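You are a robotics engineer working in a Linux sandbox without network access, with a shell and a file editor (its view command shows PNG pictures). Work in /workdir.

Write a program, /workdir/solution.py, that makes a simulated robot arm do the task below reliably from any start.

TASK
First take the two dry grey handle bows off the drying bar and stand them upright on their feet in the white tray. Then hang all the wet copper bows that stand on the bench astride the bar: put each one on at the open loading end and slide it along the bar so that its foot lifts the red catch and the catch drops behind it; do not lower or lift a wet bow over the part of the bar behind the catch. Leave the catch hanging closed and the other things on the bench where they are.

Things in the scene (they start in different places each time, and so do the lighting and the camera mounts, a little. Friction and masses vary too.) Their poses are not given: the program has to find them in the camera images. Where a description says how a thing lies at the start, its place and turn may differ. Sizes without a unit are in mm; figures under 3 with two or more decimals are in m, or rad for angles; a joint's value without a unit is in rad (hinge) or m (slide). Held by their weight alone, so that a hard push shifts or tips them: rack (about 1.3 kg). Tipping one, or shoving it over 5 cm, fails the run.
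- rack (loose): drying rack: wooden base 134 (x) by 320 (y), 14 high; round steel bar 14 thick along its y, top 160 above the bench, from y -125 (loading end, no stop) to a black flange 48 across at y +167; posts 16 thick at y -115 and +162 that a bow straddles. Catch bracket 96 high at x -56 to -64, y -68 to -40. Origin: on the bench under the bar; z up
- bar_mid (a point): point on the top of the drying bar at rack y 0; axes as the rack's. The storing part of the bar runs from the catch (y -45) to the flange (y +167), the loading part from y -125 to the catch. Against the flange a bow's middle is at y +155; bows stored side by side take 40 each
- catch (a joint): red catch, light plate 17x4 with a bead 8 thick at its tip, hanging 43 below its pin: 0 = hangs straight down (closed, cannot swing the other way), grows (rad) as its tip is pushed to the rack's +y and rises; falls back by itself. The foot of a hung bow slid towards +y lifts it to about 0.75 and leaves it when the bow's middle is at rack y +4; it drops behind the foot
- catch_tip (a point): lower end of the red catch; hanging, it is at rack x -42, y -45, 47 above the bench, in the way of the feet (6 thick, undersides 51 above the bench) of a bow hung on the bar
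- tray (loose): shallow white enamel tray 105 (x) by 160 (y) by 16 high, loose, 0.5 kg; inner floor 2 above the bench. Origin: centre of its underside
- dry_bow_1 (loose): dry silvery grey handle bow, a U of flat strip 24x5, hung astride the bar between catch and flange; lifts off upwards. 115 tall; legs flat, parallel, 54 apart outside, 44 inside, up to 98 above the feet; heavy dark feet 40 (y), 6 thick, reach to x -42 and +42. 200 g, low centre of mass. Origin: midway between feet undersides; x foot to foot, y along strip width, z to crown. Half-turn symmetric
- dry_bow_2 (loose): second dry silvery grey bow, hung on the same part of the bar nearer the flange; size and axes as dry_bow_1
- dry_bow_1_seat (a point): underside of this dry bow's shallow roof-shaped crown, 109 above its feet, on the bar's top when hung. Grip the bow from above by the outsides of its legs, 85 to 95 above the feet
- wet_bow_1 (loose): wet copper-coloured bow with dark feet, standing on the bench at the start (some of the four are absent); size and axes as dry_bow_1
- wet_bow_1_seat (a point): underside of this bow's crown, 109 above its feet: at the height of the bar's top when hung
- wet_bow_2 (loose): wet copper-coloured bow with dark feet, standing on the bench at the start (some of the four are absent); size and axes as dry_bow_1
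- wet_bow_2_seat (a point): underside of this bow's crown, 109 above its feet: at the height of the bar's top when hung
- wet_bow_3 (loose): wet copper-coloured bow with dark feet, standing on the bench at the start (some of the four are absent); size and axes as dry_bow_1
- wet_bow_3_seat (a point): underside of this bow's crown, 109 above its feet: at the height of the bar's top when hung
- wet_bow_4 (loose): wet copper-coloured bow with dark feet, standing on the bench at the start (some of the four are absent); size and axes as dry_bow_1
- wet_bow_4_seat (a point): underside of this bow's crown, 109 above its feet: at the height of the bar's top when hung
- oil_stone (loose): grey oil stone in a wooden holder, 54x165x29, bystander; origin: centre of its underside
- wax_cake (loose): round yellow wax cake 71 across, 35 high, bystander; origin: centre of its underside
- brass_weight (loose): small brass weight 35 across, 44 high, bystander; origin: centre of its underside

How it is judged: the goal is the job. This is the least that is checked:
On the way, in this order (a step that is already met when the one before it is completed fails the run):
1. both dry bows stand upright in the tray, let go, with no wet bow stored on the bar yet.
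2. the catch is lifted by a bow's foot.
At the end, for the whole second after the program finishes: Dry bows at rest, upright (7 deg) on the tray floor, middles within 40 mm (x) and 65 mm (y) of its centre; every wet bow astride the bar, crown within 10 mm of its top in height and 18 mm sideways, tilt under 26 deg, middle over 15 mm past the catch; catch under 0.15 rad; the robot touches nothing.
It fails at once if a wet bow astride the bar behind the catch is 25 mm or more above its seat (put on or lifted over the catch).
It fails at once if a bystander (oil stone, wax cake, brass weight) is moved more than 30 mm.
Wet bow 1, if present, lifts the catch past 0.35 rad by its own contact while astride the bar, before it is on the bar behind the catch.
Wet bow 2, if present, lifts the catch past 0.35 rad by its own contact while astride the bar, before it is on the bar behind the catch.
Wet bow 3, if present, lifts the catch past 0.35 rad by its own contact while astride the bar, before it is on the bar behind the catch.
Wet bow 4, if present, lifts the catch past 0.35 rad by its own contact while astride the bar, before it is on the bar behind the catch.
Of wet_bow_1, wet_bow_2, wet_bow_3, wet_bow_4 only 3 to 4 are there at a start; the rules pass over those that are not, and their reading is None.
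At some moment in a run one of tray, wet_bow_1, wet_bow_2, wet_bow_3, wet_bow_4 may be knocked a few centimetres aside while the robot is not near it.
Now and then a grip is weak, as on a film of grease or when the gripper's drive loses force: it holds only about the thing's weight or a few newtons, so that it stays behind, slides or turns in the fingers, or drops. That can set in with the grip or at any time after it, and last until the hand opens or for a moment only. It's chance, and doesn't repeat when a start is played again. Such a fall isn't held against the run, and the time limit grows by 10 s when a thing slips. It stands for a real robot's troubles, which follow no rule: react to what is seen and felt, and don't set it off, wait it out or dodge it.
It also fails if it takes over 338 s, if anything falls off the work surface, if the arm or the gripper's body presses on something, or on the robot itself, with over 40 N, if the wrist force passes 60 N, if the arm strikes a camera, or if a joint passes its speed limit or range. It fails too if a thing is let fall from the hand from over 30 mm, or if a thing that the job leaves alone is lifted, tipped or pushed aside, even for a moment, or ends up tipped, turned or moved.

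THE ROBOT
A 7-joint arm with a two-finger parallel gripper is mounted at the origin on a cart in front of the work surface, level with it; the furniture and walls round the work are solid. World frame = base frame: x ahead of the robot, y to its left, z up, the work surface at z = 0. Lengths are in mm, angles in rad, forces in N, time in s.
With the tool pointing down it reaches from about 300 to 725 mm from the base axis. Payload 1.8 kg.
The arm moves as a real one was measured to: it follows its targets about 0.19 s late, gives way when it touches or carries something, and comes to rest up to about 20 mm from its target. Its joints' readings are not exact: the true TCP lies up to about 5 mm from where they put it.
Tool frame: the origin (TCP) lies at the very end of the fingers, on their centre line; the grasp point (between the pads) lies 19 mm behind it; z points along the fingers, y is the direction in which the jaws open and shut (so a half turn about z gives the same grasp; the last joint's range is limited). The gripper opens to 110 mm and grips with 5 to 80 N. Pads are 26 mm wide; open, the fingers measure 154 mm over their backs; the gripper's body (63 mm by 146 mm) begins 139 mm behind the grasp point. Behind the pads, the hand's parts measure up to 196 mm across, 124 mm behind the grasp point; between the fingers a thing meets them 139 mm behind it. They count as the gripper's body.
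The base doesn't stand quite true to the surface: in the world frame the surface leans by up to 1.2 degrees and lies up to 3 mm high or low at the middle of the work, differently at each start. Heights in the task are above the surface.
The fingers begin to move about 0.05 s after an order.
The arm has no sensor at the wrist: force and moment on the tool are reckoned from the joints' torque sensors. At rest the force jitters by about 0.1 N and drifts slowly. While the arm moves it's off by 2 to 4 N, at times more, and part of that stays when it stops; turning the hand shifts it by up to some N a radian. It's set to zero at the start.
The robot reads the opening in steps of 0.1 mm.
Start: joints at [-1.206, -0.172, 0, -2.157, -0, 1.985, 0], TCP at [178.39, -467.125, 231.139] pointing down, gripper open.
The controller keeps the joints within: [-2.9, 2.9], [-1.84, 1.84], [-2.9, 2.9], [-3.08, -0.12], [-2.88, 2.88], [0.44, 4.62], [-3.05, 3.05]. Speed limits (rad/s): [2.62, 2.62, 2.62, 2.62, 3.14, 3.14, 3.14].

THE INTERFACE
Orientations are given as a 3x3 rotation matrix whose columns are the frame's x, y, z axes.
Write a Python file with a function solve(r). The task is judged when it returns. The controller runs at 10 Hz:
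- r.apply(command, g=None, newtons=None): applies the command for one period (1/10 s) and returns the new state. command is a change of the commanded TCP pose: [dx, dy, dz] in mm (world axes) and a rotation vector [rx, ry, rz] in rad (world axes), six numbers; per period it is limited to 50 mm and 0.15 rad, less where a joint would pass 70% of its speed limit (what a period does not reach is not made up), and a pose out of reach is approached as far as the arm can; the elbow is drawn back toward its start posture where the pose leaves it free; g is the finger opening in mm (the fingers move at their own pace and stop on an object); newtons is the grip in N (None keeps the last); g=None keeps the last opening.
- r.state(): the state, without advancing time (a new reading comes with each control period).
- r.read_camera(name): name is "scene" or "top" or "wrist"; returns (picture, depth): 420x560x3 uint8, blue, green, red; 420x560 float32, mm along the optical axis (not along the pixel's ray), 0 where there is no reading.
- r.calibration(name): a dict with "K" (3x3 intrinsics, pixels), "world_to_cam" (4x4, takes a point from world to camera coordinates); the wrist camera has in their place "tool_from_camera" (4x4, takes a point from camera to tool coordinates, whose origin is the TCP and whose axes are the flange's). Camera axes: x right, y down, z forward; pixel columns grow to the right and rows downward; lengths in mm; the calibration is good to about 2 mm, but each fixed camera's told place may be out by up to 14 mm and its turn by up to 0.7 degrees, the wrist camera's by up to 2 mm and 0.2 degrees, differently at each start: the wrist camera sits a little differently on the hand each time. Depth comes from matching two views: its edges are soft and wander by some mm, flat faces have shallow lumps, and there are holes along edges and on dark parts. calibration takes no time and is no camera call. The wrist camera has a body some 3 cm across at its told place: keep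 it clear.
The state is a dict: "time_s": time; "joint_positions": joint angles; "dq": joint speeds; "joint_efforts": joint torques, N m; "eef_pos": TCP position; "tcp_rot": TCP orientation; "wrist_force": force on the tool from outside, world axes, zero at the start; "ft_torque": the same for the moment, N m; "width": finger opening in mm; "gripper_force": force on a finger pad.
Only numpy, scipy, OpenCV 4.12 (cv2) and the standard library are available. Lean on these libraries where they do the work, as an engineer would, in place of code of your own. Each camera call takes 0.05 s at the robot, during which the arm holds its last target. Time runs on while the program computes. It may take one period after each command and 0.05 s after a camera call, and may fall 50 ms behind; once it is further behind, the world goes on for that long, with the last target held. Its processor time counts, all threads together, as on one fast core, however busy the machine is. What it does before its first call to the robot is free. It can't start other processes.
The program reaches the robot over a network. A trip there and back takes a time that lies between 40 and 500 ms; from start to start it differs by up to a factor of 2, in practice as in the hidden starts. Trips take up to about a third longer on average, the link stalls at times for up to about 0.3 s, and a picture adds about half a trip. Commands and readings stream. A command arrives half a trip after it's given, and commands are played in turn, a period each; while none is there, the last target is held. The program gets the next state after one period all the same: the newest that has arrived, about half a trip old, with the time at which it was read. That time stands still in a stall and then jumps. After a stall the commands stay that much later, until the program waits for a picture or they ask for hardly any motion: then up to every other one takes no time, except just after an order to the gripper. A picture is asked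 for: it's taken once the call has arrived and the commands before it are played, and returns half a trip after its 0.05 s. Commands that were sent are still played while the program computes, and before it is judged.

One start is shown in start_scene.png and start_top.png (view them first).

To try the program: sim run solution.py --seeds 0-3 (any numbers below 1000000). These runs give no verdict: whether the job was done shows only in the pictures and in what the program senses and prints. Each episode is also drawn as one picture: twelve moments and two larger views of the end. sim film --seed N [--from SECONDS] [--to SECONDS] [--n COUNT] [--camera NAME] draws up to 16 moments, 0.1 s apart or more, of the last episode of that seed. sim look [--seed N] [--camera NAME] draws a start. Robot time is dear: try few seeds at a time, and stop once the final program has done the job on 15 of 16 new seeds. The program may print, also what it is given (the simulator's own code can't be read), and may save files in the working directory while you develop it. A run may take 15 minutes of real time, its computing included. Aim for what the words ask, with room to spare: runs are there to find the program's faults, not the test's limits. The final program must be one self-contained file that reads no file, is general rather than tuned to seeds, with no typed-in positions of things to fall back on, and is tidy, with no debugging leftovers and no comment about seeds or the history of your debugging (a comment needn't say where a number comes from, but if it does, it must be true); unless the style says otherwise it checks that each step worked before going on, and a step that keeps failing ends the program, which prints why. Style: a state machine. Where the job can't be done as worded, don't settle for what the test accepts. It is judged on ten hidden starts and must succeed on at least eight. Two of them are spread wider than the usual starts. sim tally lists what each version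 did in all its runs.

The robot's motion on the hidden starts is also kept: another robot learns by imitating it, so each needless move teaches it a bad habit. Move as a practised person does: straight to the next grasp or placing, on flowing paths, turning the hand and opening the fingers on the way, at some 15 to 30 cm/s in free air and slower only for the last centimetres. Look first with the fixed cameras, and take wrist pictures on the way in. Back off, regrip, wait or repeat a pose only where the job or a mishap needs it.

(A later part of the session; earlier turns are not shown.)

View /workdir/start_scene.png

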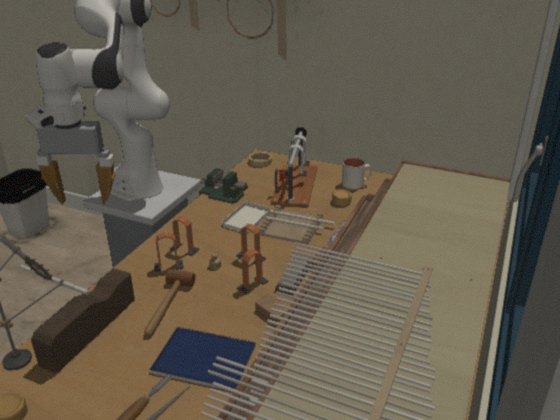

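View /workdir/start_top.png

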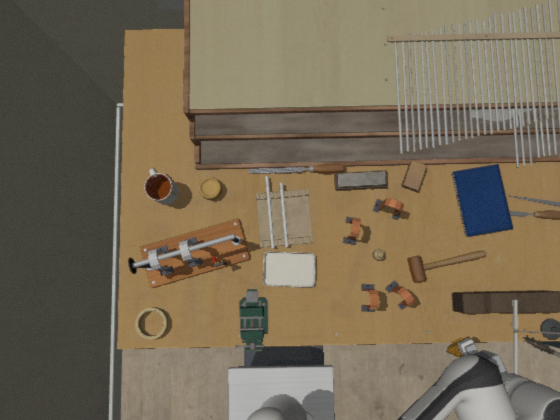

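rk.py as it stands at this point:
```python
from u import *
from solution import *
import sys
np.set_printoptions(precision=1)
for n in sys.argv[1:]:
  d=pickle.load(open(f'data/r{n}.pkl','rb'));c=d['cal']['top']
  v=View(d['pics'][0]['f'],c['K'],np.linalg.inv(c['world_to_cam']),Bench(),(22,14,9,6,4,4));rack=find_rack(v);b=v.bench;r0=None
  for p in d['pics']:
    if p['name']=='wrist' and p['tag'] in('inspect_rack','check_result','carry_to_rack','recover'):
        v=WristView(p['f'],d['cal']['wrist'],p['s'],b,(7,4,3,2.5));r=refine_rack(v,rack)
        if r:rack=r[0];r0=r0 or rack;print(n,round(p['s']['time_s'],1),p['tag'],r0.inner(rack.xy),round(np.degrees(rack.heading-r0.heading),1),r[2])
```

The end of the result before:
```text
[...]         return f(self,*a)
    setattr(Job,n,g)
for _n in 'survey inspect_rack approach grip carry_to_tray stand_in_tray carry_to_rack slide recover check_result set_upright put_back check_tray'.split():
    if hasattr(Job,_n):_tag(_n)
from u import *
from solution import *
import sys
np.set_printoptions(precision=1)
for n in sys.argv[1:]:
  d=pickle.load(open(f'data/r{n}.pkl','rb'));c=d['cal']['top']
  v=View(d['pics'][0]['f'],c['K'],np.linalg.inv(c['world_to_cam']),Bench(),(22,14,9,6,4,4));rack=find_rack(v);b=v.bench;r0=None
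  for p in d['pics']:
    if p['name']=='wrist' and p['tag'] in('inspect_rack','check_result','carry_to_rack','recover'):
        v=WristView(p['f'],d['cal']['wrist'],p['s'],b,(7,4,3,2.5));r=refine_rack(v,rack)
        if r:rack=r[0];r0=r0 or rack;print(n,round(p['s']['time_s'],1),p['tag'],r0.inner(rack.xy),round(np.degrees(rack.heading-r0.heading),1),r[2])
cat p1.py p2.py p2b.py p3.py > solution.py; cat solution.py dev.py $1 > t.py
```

```bash
cd /workdir && sed -n '380,$p' p1.py; sed -n '1,215p' p3.py
```

```text
        return (point - self.state["eef_pos"]) @ rot

    def settle(self, tolerance, periods=15):
        """Wait, for a limited time, until the hand has arrived."""
        for _ in range(periods):
            if np.all(np.abs(self.error()) < tolerance):
                return
            self.tick()

    def steady(self):
        """Let the arm run out, so that a picture and the joint readings agree."""
        for i in range(12):
            if i >= 3 and self.speed() < 100:
                return
            self.tick(correct=False)

    def picture(self, name):
        frames = self.robot.read_camera(name)
        self.state = self.robot.state()
        self.trail.extend([self.trail[-1]] * 4)
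        return frames

    def close(self, expected=BOW_WIDTH):
        """Close the fingers; True if they stopped at the expected width."""
        self.opening, self.held_width = 0.0, expected
        for _ in range(15):
            self.tick(correct=False)
            excess = self.state["width"] - expected
            if excess < -12 or (excess < 3 and self.state["gripper_force"] > 0.5):
                break
        self.closed_at = self.state["time_s"]
        self.holding = -12 < excess < 6
        return self.holding

    def grip_is_weak(self):
        return (self.state["time_s"] > self.closed_at + 0.15
                and self.state["gripper_force"] < 0.4 * GRIP_FORCE)

    def halt(self):
        """Give up the current path: the wanted pose becomes the one last read."""
        rot = self.bench.rot.T @ self.state["tcp_rot"]
        yaw = np.arctan2(rot[0, 1], -rot[1, 1])
        self.pose = pose_of(self.position(), self.position()[2],
                            self.pose[3] + wrap(yaw - self.pose[3]), *self.pose[4:])
        self.trim[:] = 0.0
        for _ in range(6):
            self.tick(correct=False, guard=False)

    def release(self):
        self.holding = False
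        self.opening = self.held_width + OPENING - BOW_WIDTH
        for _ in range(3):
            self.tick(correct=False, guard=False)


# --------------------------------------------------------------------------
# Seeing
# --------------------------------------------------------------------------



# --------------------------------------------------------------------------
# The job
# --------------------------------------------------------------------------

class GiveUp(Exception):
    """A step keeps failing."""


def hand_yaw(spot, preferred, limit=2.7):
    """Of the two ways to grip at a spot, the nearest one that the last joint allows."""
    bearing = np.arctan2(spot.xy[1], spot.xy[0])
    turn = wrap(spot.heading - bearing, np.pi)
    yaws = [bearing + t for t in (turn - np.pi, turn, turn + np.pi) if abs(t) < limit]
    return min(yaws, key=lambda yaw: abs(yaw - preferred))


class Job:
    """The state machine. Each state is a method that returns the next one."""

    TRIES = 6               # per bow
    BENCH_CLEAR = 140.0     # above standing bows and whatever else is on the bench
    RACK_CLEAR = 192.0      # above the bar, its bows and its flange
    ENTRY = -165.0          # rack y at which a wet bow is lined up with the bar

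    def __init__(self, robot):
        self.arm = Arm(robot)
        self.cameras = {name: robot.calibration(name) for name in ("top", "wrist")}
        self.rack = self.tray = None
        self.overview = None        # the points of the first overhead picture
        self.bar_top = BAR_TOP
        self.bar_point = None       # a point of the bar, measured from right above it
        self.drift = None           # see `carry_to_rack`
        self.shift = np.zeros(2)    # from the top camera's places to the wrist camera's
        self.todo = []              # bows still to be moved
        self.placed = []            # dry bows in the tray
        self.slots = []             # rack y for each wet bow still to be hung
        self.wet_count = 0
        self.bow = None             # the bow being moved
        self.grasp = None
        self.picked = None          # the hand's pose when it gripped that bow
        self.site = None            # where to look for it after a mishap
        self.fallen = None          # the view and the pose in which it was found lying
        self.failures = 0

    def run(self):
        state = self.survey
        while state is not None:
            try:
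                state = state()
            except GripLost:
                state = self.mishap("the bow slipped from the fingers")
            except WeakGrip:
                state = self.put_back
            except Blocked:
                state = self.blocked_in(state)

    def report(self, text):
        print(f"{self.arm.state['time_s']:6.1f} s  {text}")

    def fail(self, reason):
        self.report(reason)
        self.failures += 1
        if self.failures >= self.TRIES:
            raise GiveUp(f"{reason}, and that was failure {self.failures} of this step")

    def mishap(self, reason):
        self.site = self.arm.position()[:2]
        self.fail(reason)
        return self.recover

    def blocked_in(self, state):
        """A bow that nothing supports is kept in the hand and brought in again."""
        self.arm.halt()
        if self.arm.holding and state != self.set_upright:
            x, y = self.rack.inner(self.arm.pose[:2])
            if self.bow.kind == "dry" or abs(x) > 20 or y < BAR_START + 20:
                self.fail("the bow was blocked")
                return self.carry_to_tray if self.bow.kind == "dry" else self.carry_to_rack
        return self.mishap("the hand was blocked")

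    # ---- looking and travelling ----

    def look(self, settled=False):
        """A wrist picture. One taken on the way in also updates the bench frame."""
        if not settled:
            self.arm.steady()
        view = WristView(self.arm.picture("wrist"), self.cameras["wrist"], self.arm.state,
                         self.arm.bench, () if settled else (7, 4, 3, 2.5))
        self.arm.rebase(view.bench)
        return view

    def look_from_top(self):
        camera = self.cameras["top"]
        view = View(self.arm.picture("top"), camera["K"], np.linalg.inv(camera["world_to_cam"]),
                    Bench(), (22, 14, 9, 6, 4, 4))
        view.points[..., :2] += self.shift.astype(np.float32)
        return view

    def update_rack(self, view):
        """Measure the rack; True if the picture fixed its place along the bar too."""
        found = refine_rack(view, self.rack)
        if found is None:
            return False
        self.rack, self.bar_top, end_seen = found
        return end_seen

    def rack_yaw(self):
        bearing = np.arctan2(self.rack.xy[1], self.rack.xy[0])
        return bearing + wrap(self.rack.heading - bearing)

    def over_rack(self, xy):
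        x, y = self.rack.inner(xy).T
        return (np.abs(x) < 95) & (y > self.ENTRY + 8) & (y < BAR_END + 70)

    def transit(self, goal, watch=None):
        """Rise clear and fly straight to the goal, no higher than the things below need."""
        start = self.arm.pose.copy()
        below = GRIP_HEIGHT if self.arm.holding else 5.0
        shares = np.linspace(0, 1, 41)
        line = start + shares[:, None] * (goal - start)
        high = self.over_rack(line[:, :2])
        floor = np.where(high, self.RACK_CLEAR, self.BENCH_CLEAR) + below
        floor[0], floor[-1] = max(floor[0], start[2]), goal[2]
        legs, i = [], 0
        while i < len(shares) - 1:
            line[i, 2] = floor[i]
            legs.append(Leg(line[i], FAST, 35 if high[i] else 55))
            slopes = (floor[i + 1:] - floor[i]) / (shares[i + 1:] - shares[i])
            i += 1 + np.flatnonzero(slopes > slopes.max() - 1e-6)[-1]
        self.arm.move(*legs, Leg(goal), watch=watch)

    def descend(self, goal, clear):
        """Be over the goal by the height `clear`, then go straight down, slowing at the end."""
        above, near = (at_height(goal, min(self.arm.pose[2], z))
                       for z in (clear + 12, goal[2] + (40 if self.arm.holding else 12)))
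        self.arm.move(Leg(above, 200, 22), Leg(near, 200), Leg(goal, 90))

    def watch_grip(self):
        """A weak grip is worth renewing as long as the bow is above its old place."""
        if self.arm.grip_is_weak() and distance(self.arm.pose[:2], self.picked[:2]) < 6:
            raise WeakGrip

    # ---- states ----

    def survey(self):
        """Find the rack, the tray and the wet bows from above."""
        self.arm.opening = OPENING
        view = self.look_from_top()
        self.rack, self.tray = find_rack(view), find_tray(view)
        self.todo = [bow for bow in find_standing(view, 30) if bow.kind == "wet"]
        if self.rack is None or self.tray is None or not self.todo:
            self.fail("the top camera doesn't show rack, tray and wet bows")
            return self.survey
        self.arm.rebase(view.bench)
        self.overview = view.points[view.valid]
        self.wet_count = count = len(self.todo)
        last = 24.0 if count > 3 else 34.0
        self.slots = list(np.linspace(min(149.0, last + 46 * (count - 1)), last, count))
        return self.inspect_rack

    def inspect_rack(self):
        """On the way in to the first dry bow, measure the rack and both dry bows."""
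        rough = self.rack
        self.transit(pose_of(rough.outer(0, 10), 290 + 25 * self.failures, self.rack_yaw()))
        view = self.look()
        measured = self.update_rack(view)
        dry = [bow for bow in find_hung(view, self.rack) if bow.kind == "dry"]
        shift = self.rack.xy - rough.xy
        self.shift += shift
        for spot in [self.tray] + [bow.spot for bow in self.todo]:
            spot.xy = spot.xy + shift
        if not measured or len(dry) != 2:
            self.fail("the whole bar with its two dry bows isn't seen")
            return self.inspect_rack
        self.todo += dry[1:]
        self.bow, self.failures = dry[0], 0
        return self.grip

    def choose(self):
        """The dry bows come first; then the wet bow nearest to the loading end."""
        if not self.todo:
            return self.check_result
        self.failures = 0
        entry = self.rack.outer(0, self.ENTRY)
        self.bow = min(self.todo, key=lambda b: (b.kind == "wet", distance(b.spot.xy, entry)))
        self.todo.remove(self.bow)
        return self.approach

    def approach(self):
        """Go to just above the bow and measure it there."""
        bow = self.bow
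        yaw = self.rack_yaw() if bow.hung else hand_yaw(bow.spot, self.rack_yaw())
        self.arm.opening = OPENING
        self.transit(pose_of(bow.spot.xy, bow.feet + BOW_HEIGHT + 50, yaw))
        self.site = bow.spot.xy
        if not self.identify(self.look(), 90):
            self.fail(f"the {bow.kind} bow isn't where it was")
            return self.recover
        if self.bow.half_hidden:
            self.fail(f"the {bow.kind} bow has moved behind a finger")
            return self.approach
        return self.grip

    def identify(self, view, radius):
        """Find the bow being moved near `site`; bows that are accounted for don't count."""
        seen = [b for b in find_standing(view, 200)
                if abs(self.rack.inner(b.spot.xy)[0]) > 30 or b.feet < 20]
        if self.over_rack(self.site) or self.over_rack(self.arm.pose[:2]):
            self.update_rack(view)
            hung = find_hung(view, self.rack)
            if self.bow.kind == "wet":
                stored = self.slots[0] + 25 if len(self.slots) < self.wet_count else np.inf
                hung = [b for b in hung if self.rack.inner(b.spot.xy)[1] < stored][:1]
```

```bash
cd /workdir && python3 - <<'E'
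s=open('p1.py').read()
s=s.replace('''        """Close the fingers; True if they stopped at the expected width."""
        self.opening, self.held_width = 0.0, expected
''','''        """Close the fingers; True if they stopped at the expected width.

        They aren't ordered fully shut, so that they can't clamp the bar if a bow slips out.
        """
        self.opening, self.held_width = max(0.0, expected - 24), expected
''')
open('p1.py','w').write(s)
E
sh mk h2.py; sim run t.py --seeds 22-23 | grep -v -E "drawn|printed"
```

```text
seed 22: ran (136.98 s, 1.47 s of it while the program computed)
  peaks (forces smoothed over 0.04 s; joint_speed as a share of its limit): {'wrist_N': 18.34, 'joint_speed': 0.45}
       DROP dry 151.0 [-231. -238.]
      11.9 s  the bow slipped from the fingers
      14.2 s  the dry bow has fallen over
      34.3 s  a dry bow stands in the tray
       DROP dry 109.0 [-249. -292.]
      44.7 s  the bow slipped from the fingers
      54.0 s  a dry bow stands in the tray
       DROP wet 124.0 [ -2. -18.]
      63.5 s  the bow slipped from the fingers
      71.4 s  a wet bow hangs behind the catch
       DROP wet 124.0 [ -1. -77.]
      83.2 s  the bow slipped from the fingers
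      91.0 s  a wet bow hangs behind the catch
       DROP wet 122.0 [-2. 64.]
     106.2 s  the wet bow isn't at its place on the bar
     112.5 s  a wet bow hangs behind the catch
       DROP wet 146.0 [  -1. -116.]
     124.7 s  the bow slipped from the fingers
     132.7 s  a wet bow hangs behind the catch
     135.4 s  done: 2 dry bows stand in the tray, 4 wet bows hang behind the catch
    REC 6639
seed 23: ran (132.52 s, 2.61 s of it while the program computed)
  peaks (forces smoothed over 0.04 s; joint_speed as a share of its limit): {'wrist_N': 23.67, 'joint_speed': 0.51}
       DROP dry 152.0 [-170. -316.]
      11.7 s  the bow slipped from the fingers
      14.0 s  the dry bow has fallen over
      36.3 s  a dry bow stands in the tray
       DROP dry 109.0 [-181. -371.]
      47.0 s  the bow slipped from the fingers
      56.1 s  a dry bow stands in the tray
       DROP wet 124.0 [ -3. -45.]
      66.1 s  the bow slipped from the fingers
      73.6 s  a wet bow hangs behind the catch
       DROP wet 124.0 [-3. 14.]
      86.1 s  the bow slipped from the fingers
      93.1 s  a wet bow hangs behind the catch
       DROP wet 178.0 [  -2. -139.]
     105.3 s  the bow slipped from the fingers
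     107.6 s  the wet bow has fallen over
     128.8 s  a wet bow hangs behind the catch
     130.9 s  done: 2 dry bows stand in the tray, 3 wet bows hang behind the catch
    REC 96084
2 run
```

```bash
cd /workdir && python3 rk.py 6639 96084; python3 - <<'E'
import pickle,numpy as np
d=pickle.load(open('data/r6639.pkl','rb'))
for l in d['log']:
    s=l['s']
    if 5<s['time_s']<8.5 or 62.5<s['time_s']<65: print(round(s['time_s'],1),l['g'],round(s['width'],1),round(s['gripper_force'],1),s['wrist_force'].round(1),l['tag'])
E
```

```text
6639 4.7 inspect_rack [0. 0.] 0.0 True
6639 61.3 carry_to_rack [ 1.7 -1.9] 0.2 True
6639 66.1 recover [ 0.5 -1.6] -0.1 True
6639 81.3 carry_to_rack [ 1.4 -2.2] 0.3 True
6639 85.7 recover [ 1.2 -2.2] 0.1 False
6639 101.7 carry_to_rack [ 1.9 -0.6] 0.0 True
6639 108.6 recover [-0.4 -1.6] -0.1 True
6639 123.0 carry_to_rack [ 1.9 -2.2] 0.0 True
6639 127.5 recover [ 1.5 -2.2] 0.2 False
6639 134.9 check_result [-0.4  0.3] -0.1 True
96084 4.7 inspect_rack [0. 0.] 0.0 True
96084 64.1 carry_to_rack [ 2.8 -2. ] -0.0 True
96084 68.5 recover [ 1.2 -1.7] -0.1 True
96084 83.7 carry_to_rack [ 2.7 -2.5] 0.0 True
96084 88.3 recover [-0.4 -2. ] -0.2 True
96084 104.2 carry_to_rack [ 2.7 -3.6] -0.1 True
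96084 107.6 recover [ 3.4 -2.7] -0.1 True
96084 125.7 carry_to_rack [ 6.2 -3.7] 1.0 True
96084 130.5 check_result [ 2.2 -1.9] 1.0 True
5.1 80.0 80.0 0.0 [1.6 0.6 1. ] grip
5.2 80.0 80.0 0.0 [1.5 0.6 0.9] grip
5.2 80.0 80.0 0.0 [1.5 0.7 0.9] grip
5.3 80.0 80.0 0.0 [1.6 0.7 1.6] grip
5.5 80.0 80.0 0.0 [1.9 0.5 3.3] grip
5.6 80.0 80.0 0.0 [1.9 0.1 2.9] grip
5.6 80.0 80.0 0.0 [1.8 0.  2.5] grip
5.8 80.0 80.0 0.0 [1.4 0.4 1.1] grip
5.9 80.0 80.0 0.0 [1.2 0.6 0.7] grip
6.0 80.0 80.0 0.0 [ 1.5  2.  -0.2] grip
6.1 80.0 80.0 0.0 [0.4 1.  0.9] grip
6.1 80.0 80.0 0.0 [0.4 1.  0.9] grip
6.3 80.0 80.0 0.0 [1.2 1.2 1.3] grip
6.4 80.0 80.0 0.0 [1.7 1.4 0.7] grip
6.5 80.0 80.0 0.0 [1.5 1.1 0.7] grip
6.6 80.0 80.0 0.0 [1.1 0.5 0.1] grip
6.7 30.0 80.0 0.0 [1.2 0.4 1.1] grip
6.7 30.0 80.0 0.0 [1.1 0.4 1.4] grip
6.8 30.0 80.0 0.0 [1.4 0.3 1.4] grip
7.0 30.0 80.0 0.0 [1.4 0.5 1.3] grip
7.1 30.0 70.9 0.0 [1.3 0.5 1.2] grip
7.1 30.0 65.8 0.0 [1.3 0.5 1.4] grip
7.2 30.0 52.1 40.0 [1.2 0.5 1.6] grip
7.2 30.0 52.1 40.0 [0.8 0.2 2.2] carry_to_tray
7.5 30.0 52.1 40.0 [1.  0.3 2.1] carry_to_tray
7.6 30.0 52.1 40.0 [0.9 0.4 1.8] carry_to_tray
7.6 30.0 52.1 40.0 [1.  0.5 1.5] carry_to_tray
7.8 30.0 52.1 40.0 [1.2 0.5 0.3] carry_to_tray
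7.9 30.0 52.1 40.0 [ 1.2  0.7 -1.6] carry_to_tray
8.0 30.0 52.1 40.0 [ 0.5  1.  -3.2] carry_to_tray
8.1 30.0 52.1 40.0 [ 0.5  0.7 -3.2] carry_to_tray
8.2 30.0 52.1 40.0 [ 0.4  0.9 -3.3] carry_to_tray
8.2 30.0 52.1 40.0 [ 1.6  1.3 -2.9] carry_to_tray
8.4 30.0 52.1 40.0 [ 0.8  1.3 -2.2] carry_to_tray
8.5 30.0 52.1 40.0 [ 0.4  1.7 -2.2] carry_to_tray
62.5 30.0 51.8 40.0 [ 0.4  0.  -1.3] slide
62.6 30.0 51.8 40.0 [ 0.2  0.3 -1.5] slide
62.8 64.0 51.8 40.0 [ 0.1  0.7 -2.4] slide
62.9 64.0 51.8 40.0 [ 0.5  0.  -2.5] slide
62.9 64.0 51.8 40.0 [ 1.4 -0.  -2.3] slide
63.0 64.0 51.8 40.0 [ 1.2  0.7 -2.3] slide
63.1 30.0 60.8 0.0 [ 1.6  0.4 -0.1] slide
63.2 30.0 63.9 0.0 [ 0.9 -0.4  0.6] slide
63.4 30.0 64.0 0.0 [1.6 0.1 1.3] slide
63.5 30.0 59.2 0.0 [1.4 0.1 1.2] slide
63.5 30.0 41.9 0.0 [0.3 1.  0.4] slide
63.6 80.0 31.8 0.0 [0.8 0.8 0.2] recover
63.7 80.0 30.1 0.0 [ 0.9 -0.3  0.2] recover
63.9 80.0 30.0 0.0 [1.1 1.2 0.6] recover
64.0 80.0 31.6 0.0 [1.6 1.  0.1] recover
64.0 80.0 47.0 0.0 [2.1 2.1 0.1] recover
64.2 80.0 77.9 0.0 [1.3 1.2 1.1] recover
64.2 80.0 79.4 0.0 [1.7 0.6 0.9] recover
64.3 80.0 79.8 0.0 [1.7 0.7 0.8] recover
64.4 80.0 80.0 0.0 [ 1.3  0.2 -0.3] recover
64.5 80.0 80.0 0.0 [ 0.9  0.2 -1.3] recover
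64.6 80.0 80.0 0.0 [ 1.3  0.6 -1.4] recover
64.7 80.0 80.0 0.0 [ 0.7  2.  -0.9] recover
64.8 80.0 80.0 0.0 [-0.   2.7 -1.4] recover
64.9 80.0 80.0 0.0 [ 0.2  3.  -0.7] recover
```

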